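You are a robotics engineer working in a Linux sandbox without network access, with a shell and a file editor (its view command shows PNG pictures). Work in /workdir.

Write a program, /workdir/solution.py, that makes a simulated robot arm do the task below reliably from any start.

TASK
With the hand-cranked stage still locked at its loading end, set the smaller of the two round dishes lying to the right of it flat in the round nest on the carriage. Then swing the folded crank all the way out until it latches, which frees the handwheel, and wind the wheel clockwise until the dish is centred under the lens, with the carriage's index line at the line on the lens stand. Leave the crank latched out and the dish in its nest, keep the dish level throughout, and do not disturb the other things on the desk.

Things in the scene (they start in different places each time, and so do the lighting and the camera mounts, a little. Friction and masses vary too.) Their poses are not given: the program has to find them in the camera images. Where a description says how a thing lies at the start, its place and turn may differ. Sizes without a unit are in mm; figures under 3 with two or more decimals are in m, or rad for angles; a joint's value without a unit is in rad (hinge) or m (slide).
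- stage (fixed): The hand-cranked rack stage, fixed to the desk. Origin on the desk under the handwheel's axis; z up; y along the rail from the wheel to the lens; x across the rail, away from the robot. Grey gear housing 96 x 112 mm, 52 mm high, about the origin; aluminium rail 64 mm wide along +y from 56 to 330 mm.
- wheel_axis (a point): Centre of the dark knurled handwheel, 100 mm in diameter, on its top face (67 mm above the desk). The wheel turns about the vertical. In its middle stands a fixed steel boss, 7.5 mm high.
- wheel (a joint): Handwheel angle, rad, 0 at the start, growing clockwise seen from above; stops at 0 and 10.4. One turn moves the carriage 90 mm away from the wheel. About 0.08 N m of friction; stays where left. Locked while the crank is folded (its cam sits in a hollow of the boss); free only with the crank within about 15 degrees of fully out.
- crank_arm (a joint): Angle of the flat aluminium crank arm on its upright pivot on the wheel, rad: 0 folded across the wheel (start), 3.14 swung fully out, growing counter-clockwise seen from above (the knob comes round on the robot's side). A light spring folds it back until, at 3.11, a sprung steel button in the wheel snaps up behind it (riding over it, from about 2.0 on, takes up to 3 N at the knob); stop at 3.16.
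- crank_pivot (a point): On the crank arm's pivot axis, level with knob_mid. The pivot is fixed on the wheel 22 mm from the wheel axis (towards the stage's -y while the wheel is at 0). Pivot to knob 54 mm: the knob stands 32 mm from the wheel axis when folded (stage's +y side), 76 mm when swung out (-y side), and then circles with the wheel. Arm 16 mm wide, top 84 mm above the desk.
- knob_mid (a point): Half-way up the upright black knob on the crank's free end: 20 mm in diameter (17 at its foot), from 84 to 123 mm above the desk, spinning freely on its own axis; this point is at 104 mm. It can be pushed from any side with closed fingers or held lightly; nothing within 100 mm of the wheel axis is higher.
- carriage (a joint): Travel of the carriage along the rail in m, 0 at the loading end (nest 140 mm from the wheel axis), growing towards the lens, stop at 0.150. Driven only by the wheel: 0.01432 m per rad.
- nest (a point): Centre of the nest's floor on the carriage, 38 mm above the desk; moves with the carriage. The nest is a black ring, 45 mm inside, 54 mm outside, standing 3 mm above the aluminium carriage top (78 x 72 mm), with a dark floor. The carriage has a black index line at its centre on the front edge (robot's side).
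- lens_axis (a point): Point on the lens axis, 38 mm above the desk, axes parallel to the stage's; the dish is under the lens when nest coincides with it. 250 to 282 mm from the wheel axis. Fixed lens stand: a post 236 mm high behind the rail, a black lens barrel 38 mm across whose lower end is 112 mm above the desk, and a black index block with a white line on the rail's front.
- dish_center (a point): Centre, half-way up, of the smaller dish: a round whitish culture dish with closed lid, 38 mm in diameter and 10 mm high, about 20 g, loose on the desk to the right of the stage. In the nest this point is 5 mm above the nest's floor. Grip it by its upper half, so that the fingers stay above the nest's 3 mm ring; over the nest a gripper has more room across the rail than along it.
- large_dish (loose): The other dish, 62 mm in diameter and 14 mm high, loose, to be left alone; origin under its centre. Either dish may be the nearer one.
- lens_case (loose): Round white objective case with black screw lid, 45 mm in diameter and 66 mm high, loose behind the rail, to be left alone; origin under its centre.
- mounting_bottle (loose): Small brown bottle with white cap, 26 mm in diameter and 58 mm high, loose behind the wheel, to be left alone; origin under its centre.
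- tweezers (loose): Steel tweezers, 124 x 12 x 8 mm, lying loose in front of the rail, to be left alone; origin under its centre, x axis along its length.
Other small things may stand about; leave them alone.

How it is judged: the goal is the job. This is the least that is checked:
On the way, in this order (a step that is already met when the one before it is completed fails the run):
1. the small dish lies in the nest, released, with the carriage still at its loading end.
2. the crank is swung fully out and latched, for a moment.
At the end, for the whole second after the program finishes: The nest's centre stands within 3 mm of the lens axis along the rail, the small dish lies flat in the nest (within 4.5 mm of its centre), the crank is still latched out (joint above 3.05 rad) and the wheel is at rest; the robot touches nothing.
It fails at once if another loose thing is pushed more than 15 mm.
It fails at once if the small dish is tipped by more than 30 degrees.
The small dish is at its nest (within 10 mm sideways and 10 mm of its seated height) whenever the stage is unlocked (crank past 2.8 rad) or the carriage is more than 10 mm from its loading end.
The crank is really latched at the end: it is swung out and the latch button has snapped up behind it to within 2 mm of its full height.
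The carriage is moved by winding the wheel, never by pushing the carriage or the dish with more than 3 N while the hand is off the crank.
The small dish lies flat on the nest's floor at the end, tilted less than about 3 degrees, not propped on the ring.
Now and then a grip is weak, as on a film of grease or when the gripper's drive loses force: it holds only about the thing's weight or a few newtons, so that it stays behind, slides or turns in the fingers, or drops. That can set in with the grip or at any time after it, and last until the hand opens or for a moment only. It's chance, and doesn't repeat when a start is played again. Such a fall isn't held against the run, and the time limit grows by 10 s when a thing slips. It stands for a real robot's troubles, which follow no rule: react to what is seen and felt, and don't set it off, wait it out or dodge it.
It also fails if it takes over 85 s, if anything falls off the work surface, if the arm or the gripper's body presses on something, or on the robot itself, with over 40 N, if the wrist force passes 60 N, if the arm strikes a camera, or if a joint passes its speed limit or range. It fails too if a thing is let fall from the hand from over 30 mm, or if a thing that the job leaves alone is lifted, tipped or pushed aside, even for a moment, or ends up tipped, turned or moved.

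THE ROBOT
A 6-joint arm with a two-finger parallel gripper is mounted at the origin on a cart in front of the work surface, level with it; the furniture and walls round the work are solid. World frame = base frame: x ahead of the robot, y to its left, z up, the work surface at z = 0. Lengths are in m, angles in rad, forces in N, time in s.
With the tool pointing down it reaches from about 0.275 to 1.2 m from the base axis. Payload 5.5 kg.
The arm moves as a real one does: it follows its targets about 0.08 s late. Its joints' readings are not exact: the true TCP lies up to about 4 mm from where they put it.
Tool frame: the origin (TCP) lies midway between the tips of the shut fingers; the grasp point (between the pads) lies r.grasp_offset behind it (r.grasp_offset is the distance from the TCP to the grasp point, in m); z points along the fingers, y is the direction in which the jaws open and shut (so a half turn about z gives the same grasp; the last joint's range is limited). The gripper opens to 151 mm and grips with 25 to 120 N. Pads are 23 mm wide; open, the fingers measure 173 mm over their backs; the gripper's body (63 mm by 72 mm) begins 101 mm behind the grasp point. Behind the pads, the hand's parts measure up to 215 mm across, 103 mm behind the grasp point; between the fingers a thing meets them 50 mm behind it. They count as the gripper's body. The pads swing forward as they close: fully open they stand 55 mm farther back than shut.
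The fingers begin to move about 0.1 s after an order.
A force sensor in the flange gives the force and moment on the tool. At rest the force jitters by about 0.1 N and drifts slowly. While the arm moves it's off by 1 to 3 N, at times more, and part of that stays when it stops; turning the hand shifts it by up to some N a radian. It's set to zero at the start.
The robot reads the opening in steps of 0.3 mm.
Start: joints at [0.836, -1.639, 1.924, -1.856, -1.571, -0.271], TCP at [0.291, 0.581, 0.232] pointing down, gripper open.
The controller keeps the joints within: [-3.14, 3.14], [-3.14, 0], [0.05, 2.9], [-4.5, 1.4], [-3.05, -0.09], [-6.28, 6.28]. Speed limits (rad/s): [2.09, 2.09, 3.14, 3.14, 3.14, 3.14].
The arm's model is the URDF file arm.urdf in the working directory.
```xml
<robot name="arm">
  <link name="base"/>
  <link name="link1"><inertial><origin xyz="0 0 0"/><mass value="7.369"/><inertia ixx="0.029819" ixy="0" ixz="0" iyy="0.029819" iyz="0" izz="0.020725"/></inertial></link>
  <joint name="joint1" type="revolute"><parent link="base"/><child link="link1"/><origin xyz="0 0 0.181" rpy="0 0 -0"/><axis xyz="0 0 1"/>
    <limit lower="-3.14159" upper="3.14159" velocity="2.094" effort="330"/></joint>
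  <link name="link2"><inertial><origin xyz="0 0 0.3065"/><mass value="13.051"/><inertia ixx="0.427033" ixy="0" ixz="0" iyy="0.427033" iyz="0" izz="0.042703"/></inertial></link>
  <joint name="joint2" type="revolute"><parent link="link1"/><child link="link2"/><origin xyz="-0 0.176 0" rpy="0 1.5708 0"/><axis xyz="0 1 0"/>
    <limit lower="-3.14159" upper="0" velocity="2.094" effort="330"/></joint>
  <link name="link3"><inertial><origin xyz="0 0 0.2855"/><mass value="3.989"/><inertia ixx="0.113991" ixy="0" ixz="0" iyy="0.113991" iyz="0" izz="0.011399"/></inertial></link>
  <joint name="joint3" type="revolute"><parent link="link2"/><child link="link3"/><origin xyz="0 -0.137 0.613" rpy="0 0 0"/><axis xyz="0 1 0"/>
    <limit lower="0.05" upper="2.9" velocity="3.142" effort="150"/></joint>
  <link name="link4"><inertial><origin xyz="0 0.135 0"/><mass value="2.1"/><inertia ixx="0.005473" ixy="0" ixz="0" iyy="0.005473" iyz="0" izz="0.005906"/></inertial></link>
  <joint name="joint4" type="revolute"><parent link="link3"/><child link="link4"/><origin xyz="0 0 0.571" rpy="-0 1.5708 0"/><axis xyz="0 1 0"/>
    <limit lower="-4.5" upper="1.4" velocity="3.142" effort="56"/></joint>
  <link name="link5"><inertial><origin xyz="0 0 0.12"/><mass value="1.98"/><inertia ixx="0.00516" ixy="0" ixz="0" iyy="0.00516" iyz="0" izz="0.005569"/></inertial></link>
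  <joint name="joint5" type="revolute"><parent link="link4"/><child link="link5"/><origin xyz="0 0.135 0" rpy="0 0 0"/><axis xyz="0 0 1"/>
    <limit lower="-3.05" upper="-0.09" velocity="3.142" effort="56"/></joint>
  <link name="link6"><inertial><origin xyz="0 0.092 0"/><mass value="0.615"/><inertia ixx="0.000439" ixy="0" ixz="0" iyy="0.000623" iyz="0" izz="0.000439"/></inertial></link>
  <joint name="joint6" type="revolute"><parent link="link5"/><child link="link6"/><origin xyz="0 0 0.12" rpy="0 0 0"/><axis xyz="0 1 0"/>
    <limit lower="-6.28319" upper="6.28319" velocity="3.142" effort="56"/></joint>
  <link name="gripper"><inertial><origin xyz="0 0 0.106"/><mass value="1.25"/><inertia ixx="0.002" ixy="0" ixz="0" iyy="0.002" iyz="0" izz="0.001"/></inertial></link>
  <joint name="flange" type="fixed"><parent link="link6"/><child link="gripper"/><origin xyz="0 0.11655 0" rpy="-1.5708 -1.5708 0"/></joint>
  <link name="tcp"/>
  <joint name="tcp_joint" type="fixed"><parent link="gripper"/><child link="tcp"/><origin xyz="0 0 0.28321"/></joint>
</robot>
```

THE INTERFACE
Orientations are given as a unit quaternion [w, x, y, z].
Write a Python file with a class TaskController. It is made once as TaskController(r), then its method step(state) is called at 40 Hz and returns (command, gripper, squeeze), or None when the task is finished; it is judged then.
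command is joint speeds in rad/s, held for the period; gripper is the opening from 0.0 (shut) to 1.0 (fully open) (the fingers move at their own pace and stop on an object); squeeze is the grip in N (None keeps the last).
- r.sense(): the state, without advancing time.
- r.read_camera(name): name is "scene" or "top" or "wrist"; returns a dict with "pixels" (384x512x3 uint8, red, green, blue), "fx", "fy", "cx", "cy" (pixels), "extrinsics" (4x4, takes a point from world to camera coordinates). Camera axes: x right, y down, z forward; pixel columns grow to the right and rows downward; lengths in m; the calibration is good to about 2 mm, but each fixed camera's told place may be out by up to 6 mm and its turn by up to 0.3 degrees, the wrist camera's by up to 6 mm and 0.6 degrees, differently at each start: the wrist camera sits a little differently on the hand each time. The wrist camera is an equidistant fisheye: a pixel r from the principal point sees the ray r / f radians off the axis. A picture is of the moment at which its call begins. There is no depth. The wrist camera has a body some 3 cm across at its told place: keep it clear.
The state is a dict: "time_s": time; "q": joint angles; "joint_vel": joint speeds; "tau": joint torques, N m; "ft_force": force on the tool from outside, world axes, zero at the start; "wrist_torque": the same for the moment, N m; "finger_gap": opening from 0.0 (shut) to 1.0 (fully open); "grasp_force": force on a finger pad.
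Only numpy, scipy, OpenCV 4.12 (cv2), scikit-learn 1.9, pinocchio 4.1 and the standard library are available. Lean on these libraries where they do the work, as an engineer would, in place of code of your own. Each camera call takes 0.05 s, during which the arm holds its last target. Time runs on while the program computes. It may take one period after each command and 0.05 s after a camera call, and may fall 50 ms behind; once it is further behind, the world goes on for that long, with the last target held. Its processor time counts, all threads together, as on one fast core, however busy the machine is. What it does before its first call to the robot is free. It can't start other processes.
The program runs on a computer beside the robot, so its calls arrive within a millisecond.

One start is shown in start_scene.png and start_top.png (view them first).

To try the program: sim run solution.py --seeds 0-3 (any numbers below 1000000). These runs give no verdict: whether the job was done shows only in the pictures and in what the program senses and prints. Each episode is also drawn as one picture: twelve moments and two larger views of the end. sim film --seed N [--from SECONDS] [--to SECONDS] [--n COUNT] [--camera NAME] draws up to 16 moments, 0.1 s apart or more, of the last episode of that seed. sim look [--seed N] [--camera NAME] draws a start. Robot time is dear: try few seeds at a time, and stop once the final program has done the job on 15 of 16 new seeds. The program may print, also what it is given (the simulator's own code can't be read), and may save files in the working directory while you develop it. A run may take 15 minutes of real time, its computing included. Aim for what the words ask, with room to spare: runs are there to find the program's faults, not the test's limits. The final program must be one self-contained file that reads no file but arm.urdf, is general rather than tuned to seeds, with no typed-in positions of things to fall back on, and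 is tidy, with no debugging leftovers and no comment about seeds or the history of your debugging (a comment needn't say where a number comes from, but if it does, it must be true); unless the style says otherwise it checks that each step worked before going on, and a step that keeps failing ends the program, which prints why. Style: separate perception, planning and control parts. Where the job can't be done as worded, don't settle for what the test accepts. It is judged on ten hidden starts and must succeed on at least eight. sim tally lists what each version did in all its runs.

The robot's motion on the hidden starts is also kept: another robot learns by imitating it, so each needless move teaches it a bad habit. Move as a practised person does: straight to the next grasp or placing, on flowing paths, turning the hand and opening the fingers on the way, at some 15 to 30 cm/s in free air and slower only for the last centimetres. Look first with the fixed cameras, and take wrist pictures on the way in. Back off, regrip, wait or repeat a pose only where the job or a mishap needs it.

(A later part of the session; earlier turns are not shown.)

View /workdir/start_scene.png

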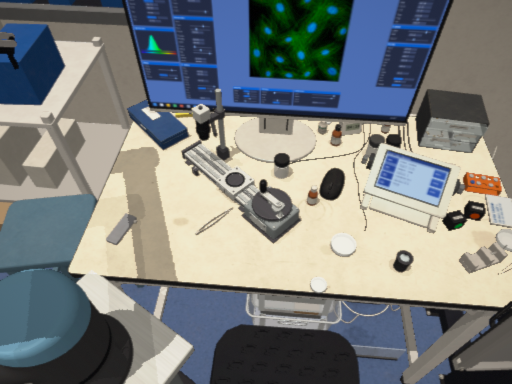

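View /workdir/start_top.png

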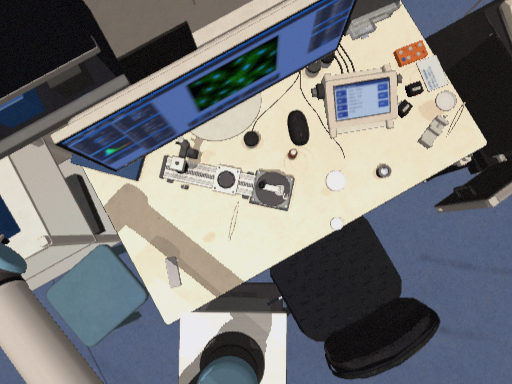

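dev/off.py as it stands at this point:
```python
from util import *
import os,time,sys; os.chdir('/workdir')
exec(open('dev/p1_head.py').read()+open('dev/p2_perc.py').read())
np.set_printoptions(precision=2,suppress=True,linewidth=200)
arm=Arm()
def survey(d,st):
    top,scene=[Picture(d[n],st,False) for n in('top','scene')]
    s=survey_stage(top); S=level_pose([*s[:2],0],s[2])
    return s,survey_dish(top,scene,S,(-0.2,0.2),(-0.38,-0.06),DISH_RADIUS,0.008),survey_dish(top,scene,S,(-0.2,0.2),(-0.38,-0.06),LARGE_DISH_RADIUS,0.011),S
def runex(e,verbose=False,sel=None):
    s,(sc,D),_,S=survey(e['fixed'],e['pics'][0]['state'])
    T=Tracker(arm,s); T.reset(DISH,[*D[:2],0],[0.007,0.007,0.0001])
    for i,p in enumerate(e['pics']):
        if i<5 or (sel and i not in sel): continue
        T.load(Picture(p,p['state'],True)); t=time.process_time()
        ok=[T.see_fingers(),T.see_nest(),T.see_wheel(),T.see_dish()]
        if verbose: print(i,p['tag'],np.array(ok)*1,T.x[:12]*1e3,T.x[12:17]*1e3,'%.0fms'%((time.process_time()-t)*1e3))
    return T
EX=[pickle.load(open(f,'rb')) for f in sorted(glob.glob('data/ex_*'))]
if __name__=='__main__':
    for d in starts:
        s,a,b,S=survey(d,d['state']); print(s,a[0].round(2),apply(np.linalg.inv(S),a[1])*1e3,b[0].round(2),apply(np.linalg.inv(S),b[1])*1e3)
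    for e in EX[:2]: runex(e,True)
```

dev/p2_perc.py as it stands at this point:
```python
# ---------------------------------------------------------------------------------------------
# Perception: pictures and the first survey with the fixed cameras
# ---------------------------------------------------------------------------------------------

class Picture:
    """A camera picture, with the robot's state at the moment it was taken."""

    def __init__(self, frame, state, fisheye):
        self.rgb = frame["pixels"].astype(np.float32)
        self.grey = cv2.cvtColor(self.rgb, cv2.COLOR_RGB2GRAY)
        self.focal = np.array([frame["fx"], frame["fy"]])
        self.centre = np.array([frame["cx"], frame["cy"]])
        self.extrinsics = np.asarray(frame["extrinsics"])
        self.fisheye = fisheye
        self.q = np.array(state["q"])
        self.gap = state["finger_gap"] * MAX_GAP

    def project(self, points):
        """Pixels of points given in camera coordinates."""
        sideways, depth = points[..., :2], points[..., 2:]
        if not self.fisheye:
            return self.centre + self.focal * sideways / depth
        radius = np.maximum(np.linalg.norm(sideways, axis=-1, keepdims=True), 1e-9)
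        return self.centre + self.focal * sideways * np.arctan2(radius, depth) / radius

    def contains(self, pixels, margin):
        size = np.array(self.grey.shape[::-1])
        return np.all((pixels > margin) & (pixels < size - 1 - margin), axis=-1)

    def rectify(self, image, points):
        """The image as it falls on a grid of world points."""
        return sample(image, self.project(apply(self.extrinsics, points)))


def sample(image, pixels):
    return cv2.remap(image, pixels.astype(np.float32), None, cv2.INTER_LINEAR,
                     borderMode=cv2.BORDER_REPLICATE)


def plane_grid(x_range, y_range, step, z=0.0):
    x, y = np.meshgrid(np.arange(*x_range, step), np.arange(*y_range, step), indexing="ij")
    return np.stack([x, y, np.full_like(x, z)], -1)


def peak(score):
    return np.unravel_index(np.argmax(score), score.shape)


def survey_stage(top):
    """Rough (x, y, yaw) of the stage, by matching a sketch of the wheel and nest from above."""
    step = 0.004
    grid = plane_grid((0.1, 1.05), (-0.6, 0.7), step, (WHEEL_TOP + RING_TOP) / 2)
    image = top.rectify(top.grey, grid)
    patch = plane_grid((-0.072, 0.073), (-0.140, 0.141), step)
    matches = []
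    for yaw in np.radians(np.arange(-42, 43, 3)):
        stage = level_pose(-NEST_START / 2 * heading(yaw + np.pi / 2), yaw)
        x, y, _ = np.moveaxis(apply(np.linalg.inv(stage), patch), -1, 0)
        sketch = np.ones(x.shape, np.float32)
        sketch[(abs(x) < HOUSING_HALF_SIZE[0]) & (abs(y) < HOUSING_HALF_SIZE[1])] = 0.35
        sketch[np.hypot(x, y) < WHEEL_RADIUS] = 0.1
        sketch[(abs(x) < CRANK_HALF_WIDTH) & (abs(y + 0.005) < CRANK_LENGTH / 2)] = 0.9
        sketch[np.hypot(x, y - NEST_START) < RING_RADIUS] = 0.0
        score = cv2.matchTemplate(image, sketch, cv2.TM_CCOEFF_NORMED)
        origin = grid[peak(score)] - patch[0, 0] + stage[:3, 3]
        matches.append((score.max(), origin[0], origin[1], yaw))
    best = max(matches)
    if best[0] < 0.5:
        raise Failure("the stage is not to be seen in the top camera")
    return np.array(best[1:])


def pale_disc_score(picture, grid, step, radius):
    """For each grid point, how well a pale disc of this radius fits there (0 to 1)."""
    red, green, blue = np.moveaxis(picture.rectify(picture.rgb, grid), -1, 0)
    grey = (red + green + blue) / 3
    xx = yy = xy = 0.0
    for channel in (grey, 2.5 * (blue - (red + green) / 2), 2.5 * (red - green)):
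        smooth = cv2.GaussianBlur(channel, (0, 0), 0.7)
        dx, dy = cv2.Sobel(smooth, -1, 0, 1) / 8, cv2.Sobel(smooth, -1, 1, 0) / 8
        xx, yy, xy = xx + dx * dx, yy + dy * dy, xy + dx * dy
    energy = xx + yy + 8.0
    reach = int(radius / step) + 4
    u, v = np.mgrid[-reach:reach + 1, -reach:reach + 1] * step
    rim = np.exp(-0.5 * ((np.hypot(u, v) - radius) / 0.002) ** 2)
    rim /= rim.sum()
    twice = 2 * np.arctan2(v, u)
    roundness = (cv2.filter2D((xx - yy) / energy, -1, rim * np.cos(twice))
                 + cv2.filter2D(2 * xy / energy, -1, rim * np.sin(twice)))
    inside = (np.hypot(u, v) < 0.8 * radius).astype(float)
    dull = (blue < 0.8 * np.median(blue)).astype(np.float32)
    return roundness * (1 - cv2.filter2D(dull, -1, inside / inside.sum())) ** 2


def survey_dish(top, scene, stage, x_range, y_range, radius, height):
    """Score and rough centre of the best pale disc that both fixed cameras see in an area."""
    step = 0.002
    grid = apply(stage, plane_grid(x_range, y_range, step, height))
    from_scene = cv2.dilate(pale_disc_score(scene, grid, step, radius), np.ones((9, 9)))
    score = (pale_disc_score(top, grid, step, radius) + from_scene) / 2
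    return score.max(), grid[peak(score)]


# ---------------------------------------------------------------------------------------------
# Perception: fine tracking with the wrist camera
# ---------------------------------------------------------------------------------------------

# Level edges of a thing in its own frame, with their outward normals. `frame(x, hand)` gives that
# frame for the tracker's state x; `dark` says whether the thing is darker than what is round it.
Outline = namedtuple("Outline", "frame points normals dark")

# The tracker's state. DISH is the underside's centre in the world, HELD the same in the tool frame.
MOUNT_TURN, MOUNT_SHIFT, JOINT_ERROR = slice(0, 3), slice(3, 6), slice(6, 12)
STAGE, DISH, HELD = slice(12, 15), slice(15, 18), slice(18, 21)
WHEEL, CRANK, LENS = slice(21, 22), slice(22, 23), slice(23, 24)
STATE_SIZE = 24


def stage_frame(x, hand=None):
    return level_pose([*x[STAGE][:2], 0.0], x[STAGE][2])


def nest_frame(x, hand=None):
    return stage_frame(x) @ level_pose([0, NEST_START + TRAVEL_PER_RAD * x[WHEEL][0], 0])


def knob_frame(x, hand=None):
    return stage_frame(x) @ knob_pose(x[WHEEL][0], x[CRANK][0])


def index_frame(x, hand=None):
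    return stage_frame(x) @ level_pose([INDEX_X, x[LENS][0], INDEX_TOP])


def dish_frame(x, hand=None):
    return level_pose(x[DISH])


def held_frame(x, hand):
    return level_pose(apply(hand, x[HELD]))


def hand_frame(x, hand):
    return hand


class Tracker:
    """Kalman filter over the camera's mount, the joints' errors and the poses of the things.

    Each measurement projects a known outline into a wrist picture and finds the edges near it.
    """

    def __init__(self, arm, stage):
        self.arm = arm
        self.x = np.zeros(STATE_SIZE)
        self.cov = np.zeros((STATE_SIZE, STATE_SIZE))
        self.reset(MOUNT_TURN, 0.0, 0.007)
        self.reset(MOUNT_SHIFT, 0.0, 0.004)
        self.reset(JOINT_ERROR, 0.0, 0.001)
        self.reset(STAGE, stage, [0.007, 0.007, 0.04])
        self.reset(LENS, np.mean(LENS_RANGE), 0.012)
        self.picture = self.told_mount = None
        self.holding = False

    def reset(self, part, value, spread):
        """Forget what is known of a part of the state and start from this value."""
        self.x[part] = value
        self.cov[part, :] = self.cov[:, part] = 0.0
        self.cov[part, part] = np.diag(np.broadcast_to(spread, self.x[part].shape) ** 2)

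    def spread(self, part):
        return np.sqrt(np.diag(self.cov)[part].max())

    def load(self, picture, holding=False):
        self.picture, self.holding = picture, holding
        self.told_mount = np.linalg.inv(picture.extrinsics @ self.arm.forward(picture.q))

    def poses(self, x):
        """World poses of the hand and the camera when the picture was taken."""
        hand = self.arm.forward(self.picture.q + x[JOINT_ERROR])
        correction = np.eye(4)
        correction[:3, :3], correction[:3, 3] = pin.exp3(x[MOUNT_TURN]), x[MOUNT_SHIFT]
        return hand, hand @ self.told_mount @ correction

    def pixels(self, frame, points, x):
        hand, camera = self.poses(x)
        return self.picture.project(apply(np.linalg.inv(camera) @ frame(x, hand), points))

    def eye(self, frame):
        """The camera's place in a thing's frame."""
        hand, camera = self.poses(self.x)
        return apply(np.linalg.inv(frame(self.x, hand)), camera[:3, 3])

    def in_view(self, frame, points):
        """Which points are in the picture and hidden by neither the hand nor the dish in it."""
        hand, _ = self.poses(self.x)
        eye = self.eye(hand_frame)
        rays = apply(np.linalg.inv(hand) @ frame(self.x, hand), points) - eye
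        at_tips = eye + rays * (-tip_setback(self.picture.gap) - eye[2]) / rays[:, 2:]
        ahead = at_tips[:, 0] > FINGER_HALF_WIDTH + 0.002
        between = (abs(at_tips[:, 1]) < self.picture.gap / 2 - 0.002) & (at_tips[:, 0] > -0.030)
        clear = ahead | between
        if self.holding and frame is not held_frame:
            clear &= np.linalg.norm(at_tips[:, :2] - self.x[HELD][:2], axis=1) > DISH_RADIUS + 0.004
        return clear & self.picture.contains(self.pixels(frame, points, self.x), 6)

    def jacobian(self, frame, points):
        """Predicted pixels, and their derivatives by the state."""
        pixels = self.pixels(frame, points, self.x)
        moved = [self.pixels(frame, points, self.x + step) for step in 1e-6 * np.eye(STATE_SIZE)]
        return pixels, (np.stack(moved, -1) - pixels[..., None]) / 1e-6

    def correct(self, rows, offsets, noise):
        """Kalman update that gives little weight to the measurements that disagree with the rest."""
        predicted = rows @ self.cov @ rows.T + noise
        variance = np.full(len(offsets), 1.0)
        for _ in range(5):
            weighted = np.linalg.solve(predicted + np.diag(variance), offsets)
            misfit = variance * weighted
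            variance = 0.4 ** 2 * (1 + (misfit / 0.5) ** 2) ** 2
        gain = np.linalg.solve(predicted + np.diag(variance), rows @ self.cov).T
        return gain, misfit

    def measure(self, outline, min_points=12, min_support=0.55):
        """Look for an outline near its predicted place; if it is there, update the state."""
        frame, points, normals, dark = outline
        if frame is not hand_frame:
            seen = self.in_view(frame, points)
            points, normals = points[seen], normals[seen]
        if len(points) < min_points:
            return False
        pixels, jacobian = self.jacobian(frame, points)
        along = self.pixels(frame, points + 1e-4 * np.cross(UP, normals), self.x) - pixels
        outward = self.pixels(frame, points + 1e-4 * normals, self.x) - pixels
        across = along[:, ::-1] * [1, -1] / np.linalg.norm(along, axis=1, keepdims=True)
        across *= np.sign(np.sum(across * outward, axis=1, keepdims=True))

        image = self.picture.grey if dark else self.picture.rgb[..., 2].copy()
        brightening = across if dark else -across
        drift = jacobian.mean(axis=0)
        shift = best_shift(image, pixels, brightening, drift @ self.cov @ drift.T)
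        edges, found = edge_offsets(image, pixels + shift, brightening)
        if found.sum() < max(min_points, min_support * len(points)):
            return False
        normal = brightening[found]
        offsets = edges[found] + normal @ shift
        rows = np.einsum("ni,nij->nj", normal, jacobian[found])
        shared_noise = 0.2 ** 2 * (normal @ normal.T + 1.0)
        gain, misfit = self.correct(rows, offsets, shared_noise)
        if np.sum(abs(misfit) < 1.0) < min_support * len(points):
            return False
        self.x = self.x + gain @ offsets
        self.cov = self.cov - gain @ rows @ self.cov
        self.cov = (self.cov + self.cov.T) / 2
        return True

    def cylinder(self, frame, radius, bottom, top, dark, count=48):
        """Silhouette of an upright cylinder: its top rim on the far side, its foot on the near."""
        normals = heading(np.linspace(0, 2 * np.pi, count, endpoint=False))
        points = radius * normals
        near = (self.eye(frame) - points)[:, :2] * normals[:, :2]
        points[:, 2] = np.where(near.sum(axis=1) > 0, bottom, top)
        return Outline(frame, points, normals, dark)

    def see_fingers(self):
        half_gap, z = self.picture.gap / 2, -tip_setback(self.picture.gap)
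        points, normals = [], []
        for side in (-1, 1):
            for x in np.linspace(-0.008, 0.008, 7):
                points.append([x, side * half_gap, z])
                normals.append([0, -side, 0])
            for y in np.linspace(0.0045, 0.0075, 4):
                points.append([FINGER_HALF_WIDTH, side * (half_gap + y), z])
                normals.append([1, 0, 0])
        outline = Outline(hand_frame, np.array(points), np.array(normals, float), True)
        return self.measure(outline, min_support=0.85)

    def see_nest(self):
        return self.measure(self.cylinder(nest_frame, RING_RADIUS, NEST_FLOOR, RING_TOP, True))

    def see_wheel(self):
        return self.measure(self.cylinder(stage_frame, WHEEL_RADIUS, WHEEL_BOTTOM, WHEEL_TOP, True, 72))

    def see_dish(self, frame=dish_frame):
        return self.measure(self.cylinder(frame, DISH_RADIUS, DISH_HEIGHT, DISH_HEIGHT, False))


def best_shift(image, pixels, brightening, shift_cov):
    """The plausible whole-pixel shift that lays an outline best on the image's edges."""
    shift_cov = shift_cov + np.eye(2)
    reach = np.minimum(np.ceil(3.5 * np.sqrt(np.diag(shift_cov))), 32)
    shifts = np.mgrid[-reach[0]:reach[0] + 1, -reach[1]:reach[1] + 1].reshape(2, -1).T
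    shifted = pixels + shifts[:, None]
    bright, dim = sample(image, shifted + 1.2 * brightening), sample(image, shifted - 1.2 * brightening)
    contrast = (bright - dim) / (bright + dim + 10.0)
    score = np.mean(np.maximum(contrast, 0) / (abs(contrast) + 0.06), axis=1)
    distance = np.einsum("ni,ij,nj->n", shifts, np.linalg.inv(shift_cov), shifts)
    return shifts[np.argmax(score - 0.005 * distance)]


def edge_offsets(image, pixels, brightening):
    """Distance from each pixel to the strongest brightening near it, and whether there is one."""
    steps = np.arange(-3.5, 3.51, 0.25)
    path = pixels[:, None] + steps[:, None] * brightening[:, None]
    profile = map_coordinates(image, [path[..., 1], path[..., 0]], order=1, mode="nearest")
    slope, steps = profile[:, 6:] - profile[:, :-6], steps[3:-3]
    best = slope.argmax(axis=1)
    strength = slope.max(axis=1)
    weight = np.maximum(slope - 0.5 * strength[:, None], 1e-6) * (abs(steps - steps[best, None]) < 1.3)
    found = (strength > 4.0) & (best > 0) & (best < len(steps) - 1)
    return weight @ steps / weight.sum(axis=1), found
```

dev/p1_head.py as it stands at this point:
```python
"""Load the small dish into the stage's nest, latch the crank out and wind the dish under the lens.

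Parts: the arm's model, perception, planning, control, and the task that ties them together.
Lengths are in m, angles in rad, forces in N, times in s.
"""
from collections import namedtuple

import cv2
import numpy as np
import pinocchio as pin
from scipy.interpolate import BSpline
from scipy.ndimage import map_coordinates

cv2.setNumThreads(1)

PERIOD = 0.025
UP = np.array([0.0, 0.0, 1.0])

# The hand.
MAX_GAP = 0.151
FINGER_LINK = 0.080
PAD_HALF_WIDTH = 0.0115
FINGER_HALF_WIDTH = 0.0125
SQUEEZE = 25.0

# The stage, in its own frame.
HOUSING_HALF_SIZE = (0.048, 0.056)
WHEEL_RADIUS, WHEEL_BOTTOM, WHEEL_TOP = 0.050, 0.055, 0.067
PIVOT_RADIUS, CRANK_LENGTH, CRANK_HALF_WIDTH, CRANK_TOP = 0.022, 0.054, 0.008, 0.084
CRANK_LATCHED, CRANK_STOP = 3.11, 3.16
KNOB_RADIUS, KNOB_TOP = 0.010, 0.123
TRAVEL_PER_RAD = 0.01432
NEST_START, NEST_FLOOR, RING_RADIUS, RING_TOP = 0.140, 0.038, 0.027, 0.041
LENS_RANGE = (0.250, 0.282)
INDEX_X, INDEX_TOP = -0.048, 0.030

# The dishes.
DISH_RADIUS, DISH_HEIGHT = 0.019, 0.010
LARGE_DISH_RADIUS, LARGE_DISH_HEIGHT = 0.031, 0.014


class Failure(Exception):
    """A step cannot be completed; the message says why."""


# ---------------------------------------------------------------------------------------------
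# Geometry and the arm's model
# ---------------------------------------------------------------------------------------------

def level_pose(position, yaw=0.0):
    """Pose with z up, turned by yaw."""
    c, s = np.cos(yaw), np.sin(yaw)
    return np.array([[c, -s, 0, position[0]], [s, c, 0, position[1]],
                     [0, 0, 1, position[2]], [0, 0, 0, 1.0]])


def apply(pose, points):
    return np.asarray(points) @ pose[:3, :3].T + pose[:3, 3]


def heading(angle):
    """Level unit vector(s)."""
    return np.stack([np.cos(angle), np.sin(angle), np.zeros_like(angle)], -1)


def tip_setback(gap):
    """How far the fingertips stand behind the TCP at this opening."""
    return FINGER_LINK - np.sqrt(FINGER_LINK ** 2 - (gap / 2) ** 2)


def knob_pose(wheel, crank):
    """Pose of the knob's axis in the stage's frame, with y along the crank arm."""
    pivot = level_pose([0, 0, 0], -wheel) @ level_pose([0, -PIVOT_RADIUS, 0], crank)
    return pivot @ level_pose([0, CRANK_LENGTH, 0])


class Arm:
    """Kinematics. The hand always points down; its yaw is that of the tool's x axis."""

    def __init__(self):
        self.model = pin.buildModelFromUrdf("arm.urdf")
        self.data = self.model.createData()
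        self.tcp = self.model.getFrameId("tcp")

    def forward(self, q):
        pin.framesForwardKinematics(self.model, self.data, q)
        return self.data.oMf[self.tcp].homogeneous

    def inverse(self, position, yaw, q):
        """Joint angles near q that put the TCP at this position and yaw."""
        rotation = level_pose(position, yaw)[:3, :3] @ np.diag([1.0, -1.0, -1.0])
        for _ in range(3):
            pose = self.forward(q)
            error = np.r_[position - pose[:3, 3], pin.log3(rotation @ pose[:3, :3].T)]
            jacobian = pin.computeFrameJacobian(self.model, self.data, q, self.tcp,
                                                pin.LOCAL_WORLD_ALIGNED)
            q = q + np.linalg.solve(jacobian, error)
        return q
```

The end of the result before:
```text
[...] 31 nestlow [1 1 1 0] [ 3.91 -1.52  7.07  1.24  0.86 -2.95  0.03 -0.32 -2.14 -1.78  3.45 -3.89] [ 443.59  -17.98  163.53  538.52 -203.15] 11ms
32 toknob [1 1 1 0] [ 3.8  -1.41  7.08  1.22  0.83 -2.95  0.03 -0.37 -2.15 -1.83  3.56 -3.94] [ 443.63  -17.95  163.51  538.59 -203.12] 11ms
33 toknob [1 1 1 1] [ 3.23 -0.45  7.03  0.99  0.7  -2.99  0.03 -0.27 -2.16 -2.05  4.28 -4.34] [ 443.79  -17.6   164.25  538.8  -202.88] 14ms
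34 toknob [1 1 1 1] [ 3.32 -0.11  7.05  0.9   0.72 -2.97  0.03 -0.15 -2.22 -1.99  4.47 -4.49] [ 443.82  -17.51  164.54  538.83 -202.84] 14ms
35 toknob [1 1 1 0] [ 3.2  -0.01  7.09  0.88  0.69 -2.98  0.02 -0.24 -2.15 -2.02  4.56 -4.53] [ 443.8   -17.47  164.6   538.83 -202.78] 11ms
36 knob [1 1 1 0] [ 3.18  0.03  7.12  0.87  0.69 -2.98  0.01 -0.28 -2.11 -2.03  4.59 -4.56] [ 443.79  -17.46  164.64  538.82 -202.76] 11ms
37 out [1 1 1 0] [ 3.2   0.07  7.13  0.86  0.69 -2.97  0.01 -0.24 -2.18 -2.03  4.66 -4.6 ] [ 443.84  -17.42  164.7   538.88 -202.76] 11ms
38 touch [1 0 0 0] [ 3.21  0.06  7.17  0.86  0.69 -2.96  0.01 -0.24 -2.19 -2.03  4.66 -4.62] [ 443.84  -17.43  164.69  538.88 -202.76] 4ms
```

```bash
cd /workdir/dev; cat > ba.py <<'E'
import off
from off import *
from scipy.optimize import least_squares
from scipy.sparse import lil_matrix
def collect(e):
    T=runex(e); obs=[]; x0=T.x.copy(); c0=T.cov.copy()
    for i,p in enumerate(e['pics']):
        if i<5 or p['tag'] in('in1','in2') and i in (8,9,15,16): continue
        pic=Picture(p,p['state'],True); T.load(pic)
        def meas(o,**k):
            frame,points,normals,dark=o
            if frame is not hand_frame:
                s=T.in_view(frame,points); points,normals=points[s],normals[s]
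            if len(points)<14: return
            px=T.pixels(frame,points,T.x)
            al=T.pixels(frame,points+1e-4*np.cross(UP,normals),T.x)-px; ow=T.pixels(frame,points+1e-4*normals,T.x)-px
            ac=al[:,::-1]*[1,-1]/np.linalg.norm(al,axis=1,keepdims=True); ac*=np.sign((ac*ow).sum(1,keepdims=True))
            im=pic.grey if dark else pic.rgb[...,2].copy(); b=ac if dark else -ac
            sh=best_shift(im,px,b,np.eye(2)*0.3); ed,f=edge_offsets(im,px+sh,b)
            obs.append(dict(i=i,kind=frame.__name__,frame=frame,pts=points[f],nrm=normals[f],uv=(px+sh+ed[:,None]*b)[f],n=ac[f],pic=pic,mount=T.told_mount,v=p['state']['joint_vel'],tag=p['tag']))
        T.measure=meas; T.see_fingers();T.see_nest();T.see_wheel();T.see_dish()
    return x0,obs
names=['cx','cy','f','k1','lat','Rring','Rwheel','zwb','zwt','Rdish','fhw','gap','deskz','zdish','tipz','edge']
def resid(o,x,g):
    pic=o['pic']; hand=arm.forward(pic.q+x[6:12]-g['lat']*1e-3*o['v']); c=np.eye(4); c[:3,:3]=pin.exp3(x[:3]); c[:3,3]=x[3:6]
    P=o['pts'].copy(); k=o['kind']
    if k=='nest_frame': P+=o['nrm']*g['Rring']*1e-3
    if k=='stage_frame': P+=o['nrm']*g['Rwheel']*1e-3; P[:,2]+=np.where(P[:,2]<0.06,g['zwb'],g['zwt'])*1e-3
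    if k=='dish_frame': P+=o['nrm']*g['Rdish']*1e-3; P[:,2]+=g['zdish']*1e-3
    if k=='hand_frame': P+=o['nrm']*np.where(o['nrm'][:,:1]>0.5,g['fhw'],g['gap'])*1e-3; P[:,2]+=g['tipz']*1e-3
    else: P[:,2]+=g['deskz']*1e-3
    Q=apply(np.linalg.inv(hand@o['mount']@c)@o['frame'](x,hand),P)
    d=pic.project(Q)-pic.centre; th2=(d**2).sum(1,keepdims=True)/pic.focal[0]**2
    uv=pic.centre+[g['cx'],g['cy']]+d*(1+g['f']*1e-2+g['k1']*1e-2*th2)
    return ((o['uv']-uv)*o['n']).sum(1)
def fit(data,free,js=0.001):
    n=len(data)
    def un(z):
        g=dict.fromkeys(names,0.); g.update(zip(free,z[17*n:])); X=[np.r_[z[17*i:17*i+17]*1e-3,data[i][0][17:]] for i in range(n)]; return X,g
    def f(z):
        X,g=un(z); r=[]
        for x,(x0,obs) in zip(X,data):
            for o in obs:
                e=resid(o,x,g); r.append(0.5*np.sign(e)*np.sqrt(np.log1p((e/0.5)**2)))
            r.append(np.r_[x[:3]/0.007,x[3:6]/0.004,x[6:12]/js]*2)
        return np.concatenate(r)
    z=np.r_[np.concatenate([d[0][:17]*1e3 for d in data]),np.zeros(len(free))]
    s=least_squares(f,z,method='lm',max_nfev=len(z)*12); X,g=un(s.x)
    print('cost',round(s.cost,1),{k:round(float(g[k]),2) for k in free})
    for x,e in zip(X,EX):
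        pt=[p for p in e['pics'] if p['tag']=='touch'][0]; q=pt['state']['q']; dz=arm.forward(q+x[6:12])[:3,3]-arm.forward(q)[:3,3]
        print('  ',x[:12]*1e3,'tcp err',dz*1e3,'tipz at touch',(e.get('zt',-0.00565)+dz[2]+tip_setback(0.06036))*1e3)
    return X,g
if __name__=='__main__':
    data=[collect(e) for e in EX]
    X,g=fit(data,['Rring','Rwheel','zwb','Rdish','fhw'])
    X,g=fit(data,['cx','cy','f','k1','lat','Rring','Rwheel','zwb','Rdish','fhw'])
    for o in data[0][1]:
        if o['kind']=='hand_frame': continue
        r=resid(o,X[0],g); ok=abs(r)<1.2; s=np.linalg.lstsq(np.c_[o['n'],np.ones(len(r))][ok],r[ok],rcond=None)[0]
        print(o['i'],o['tag'],o['kind'],len(r),ok.sum(),s,r[ok].std().round(2))
E
time OMP_NUM_THREADS=1 python3 ba.py
```

```text
cost 755.0 {'Rring': -0.59, 'Rwheel': 0.01, 'zwb': 2.56, 'Rdish': -0.1, 'fhw': 0.04}
   [ 0.16  7.54  2.3  -2.22 -6.1   2.39  0.   -0.41 -1.   -1.04  1.75 -0.16] tcp err [ 1.42 -0.32  0.84] tipz at touch 1.0965633061904732
   [ 2.   -0.19  4.53  0.93  0.3  -2.97  0.   -0.19 -1.05 -1.46  1.91 -0.39] tcp err [ 1.55 -0.32  0.85] tipz at touch 0.7855317503236703
   [ 2.13  2.68  0.29 -1.5  -3.54  5.66 -0.   -0.42 -1.25 -1.38  2.16 -0.26] tcp err [ 1.76 -0.49  1.01] tipz at touch 1.2222757644573534
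   [-1.69  1.01 -7.63 -1.22  1.99  0.4  -0.   -0.46 -1.32 -1.16  2.03 -0.2 ] tcp err [ 1.69 -0.5   1.04] tipz at touch 1.1690842127229095
cost 737.9 {'cx': 0.22, 'cy': 0.39, 'f': -0.69, 'k1': 0.67, 'lat': 0.61, 'Rring': -0.57, 'Rwheel': 0.02, 'zwb': 2.82, 'Rdish': -0.09, 'fhw': -0.06}
   [-1.32  8.41  2.68 -2.26 -6.06  4.05  0.   -0.33 -0.92 -1.01  1.6  -0.09] tcp err [ 1.31 -0.31  0.76] tipz at touch 1.0164307732088038
   [ 0.55  0.57  4.91  0.89  0.34 -1.23  0.   -0.13 -1.   -1.48  1.86 -0.34] tcp err [ 1.5  -0.31  0.81] tipz at touch 0.738138849338793
   [ 0.77  3.52  0.74 -1.55 -3.47  7.34 -0.   -0.33 -1.18 -1.37  2.06 -0.18] tcp err [ 1.68 -0.46  0.94] tipz at touch 1.1483275816763505
   [-3.09  1.95 -7.23 -1.29  2.05  2.1  -0.   -0.38 -1.27 -1.14  1.95 -0.13] tcp err [ 1.63 -0.48  0.98] tipz at touch 1.107382586338218
5 in1 nest_frame 48 48 [ 0.36 -0.01 -0.09] 0.31
5 in1 stage_frame 42 37 [-0.25 -0.01  0.01] 0.44
6 in1 nest_frame 48 48 [0.12 0.16 0.03] 0.21
6 in1 stage_frame 67 61 [-0.13  0.08 -0.11] 0.43
6 in1 dish_frame 30 30 [ 0.14  0.53 -0.  ] 0.43
7 in1 nest_frame 48 48 [0.31 0.16 0.09] 0.3
7 in1 stage_frame 69 64 [ 0.05  0.15 -0.07] 0.46
10 in2 nest_frame 48 48 [0.21 0.06 0.01] 0.22
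10 in2 stage_frame 69 66 [ 0.03  0.13 -0.08] 0.44
11 in2 nest_frame 48 48 [ 0.04  0.08 -0.04] 0.2
11 in2 stage_frame 66 60 [-0.06 -0.1  -0.24] 0.39
12 in2 stage_frame 65 58 [-0.07  0.09 -0.1 ] 0.48
13 in2 stage_frame 24 3 [ 23.08  -3.43 -22.35] 0.08
13 in2 dish_frame 48 48 [0.34 0.06 0.15] 0.3
14 in2 dish_frame 48 48 [0.23 0.09 0.2 ] 0.21
17 hover dish_frame 48 48 [-0.03  0.08 -0.01] 0.21
18 down dish_frame 48 48 [-0.05  0.07  0.06] 0.23
19 down dish_frame 48 48 [-0.01  0.19  0.09] 0.26
20 down dish_frame 48 48 [-0.18  0.07  0.12] 0.26
21 down dish_frame 48 48 [-0.31  0.06  0.13] 0.29
22 low dish_frame 48 48 [-0.15  0.07  0.11] 0.27
23 tonest dish_frame 48 48 [0.01 0.03 0.06] 0.19
24 tonest dish_frame 48 48 [ 0.21 -0.28  0.2 ] 0.27
25 tonest stage_frame 52 47 [-0.16  0.04 -0.12] 0.51
26 tonest nest_frame 38 38 [-0.13 -0.16 -0.02] 0.25
26 tonest stage_frame 66 58 [-0.22  0.13 -0.29] 0.5
27 tonest nest_frame 48 48 [-0.16 -0.14  0.03] 0.25
27 tonest stage_frame 51 49 [-0.17  0.27 -0.17] 0.51
28 nest nest_frame 48 48 [-0.13 -0.07  0.04] 0.19
28 nest stage_frame 48 47 [-0.12  0.28 -0.1 ] 0.5
29 nest nest_frame 48 48 [-0.17  0.04 -0.02] 0.24
29 nest stage_frame 44 40 [-0.06  0.65 -0.33] 0.56
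30 nest nest_frame 43 43 [-0.46  0.09 -0.11] 0.4
30 nest stage_frame 38 30 [-0.27  0.91 -0.49] 0.62
31 nestlow nest_frame 43 43 [-0.42  0.08 -0.12] 0.39
31 nestlow stage_frame 38 26 [-0.15  0.65 -0.37] 0.49
32 toknob nest_frame 48 48 [-0.14 -0.17  0.06] 0.27
32 toknob stage_frame 53 52 [-0.16  0.31 -0.18] 0.52
33 toknob nest_frame 38 38 [ 0.02 -0.09  0.01] 0.19
33 toknob stage_frame 64 60 [ 0.08  0.13 -0.08] 0.5
33 toknob dish_frame 19 19 [-0.01 -0.83  0.53] 0.28
34 toknob nest_frame 28 28 [ 0.12 -0.44 -0.12] 0.28
34 toknob stage_frame 60 53 [ 0.19 -0.19 -0.02] 0.54
34 toknob dish_frame 48 47 [-0.7  -0.13  0.07] 0.57
35 toknob nest_frame 48 48 [ 0.01 -0.31 -0.04] 0.3
35 toknob stage_frame 58 53 [ 0.27 -0.38 -0.04] 0.57
36 knob nest_frame 48 48 [-0.02 -0.28 -0.03] 0.28
36 knob stage_frame 59 53 [ 0.23 -0.37 -0.02] 0.56
37 out nest_frame 48 48 [-0.11 -0.37 -0.14] 0.35
37 out stage_frame 39 29 [ 0.12 -0.35 -0.06] 0.55

real	1m37.146s
user	1m35.167s
sys	0m1.908s
```

```bash
cd /workdir/dev; sed -i 's/0.050, 0.055, 0.067/0.050, 0.058, 0.067/' p1_head.py; sed -i 's/nest_frame, RING_RADIUS, NEST_FLOOR/nest_frame, RING_RADIUS - 0.0005, NEST_FLOOR/; s/JOINT_ERROR, 0.0, 0.001)/JOINT_ERROR, 0.0, 0.0015)/' p2_perc.py; cat > t.py <<'E'
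from off import *
rows=[];rows2=[]
for e in EX:
    T=runex(e); r=[];r2=[]
    for i in (5,6,7,11,34,36):
        p=e['pics'][i]; T.load(Picture(p,p['state'],True))
        G=plane_grid((-0.075,-0.015),(0.24,0.30),0.0002,0.03)
        im=sample(T.picture.rgb,T.pixels(stage_frame,G,T.x)).astype(np.uint8)
        for k in range(0,300,50): im[k,:8]=im[:8,k]=(255,0,0)
        cv2.putText(im,str((T.eye(stage_frame)*1e3).round()),(5,290),0,0.5,(255,0,0))
        r.append(im)
    for i in (7,26,30,33,36,37):
        p=e['pics'][i]; T.load(Picture(p,p['state'],True))
        G=plane_grid((-0.03,0.03),(-0.03,0.03),0.0002,0.119)
        im=(255*(sample(T.picture.rgb,T.pixels(knob_frame,G,T.x))/255)**0.5).astype(np.uint8)
        cv2.circle(im,(150,150),50,(255,0,0))
        r2.append(im)
    rows.append(np.hstack(r)); rows2.append(np.hstack(r2))
save('pics/m.png',np.vstack(rows+rows2[:2]))
E
python3 t.py
```

View /workdir/pics/m.png

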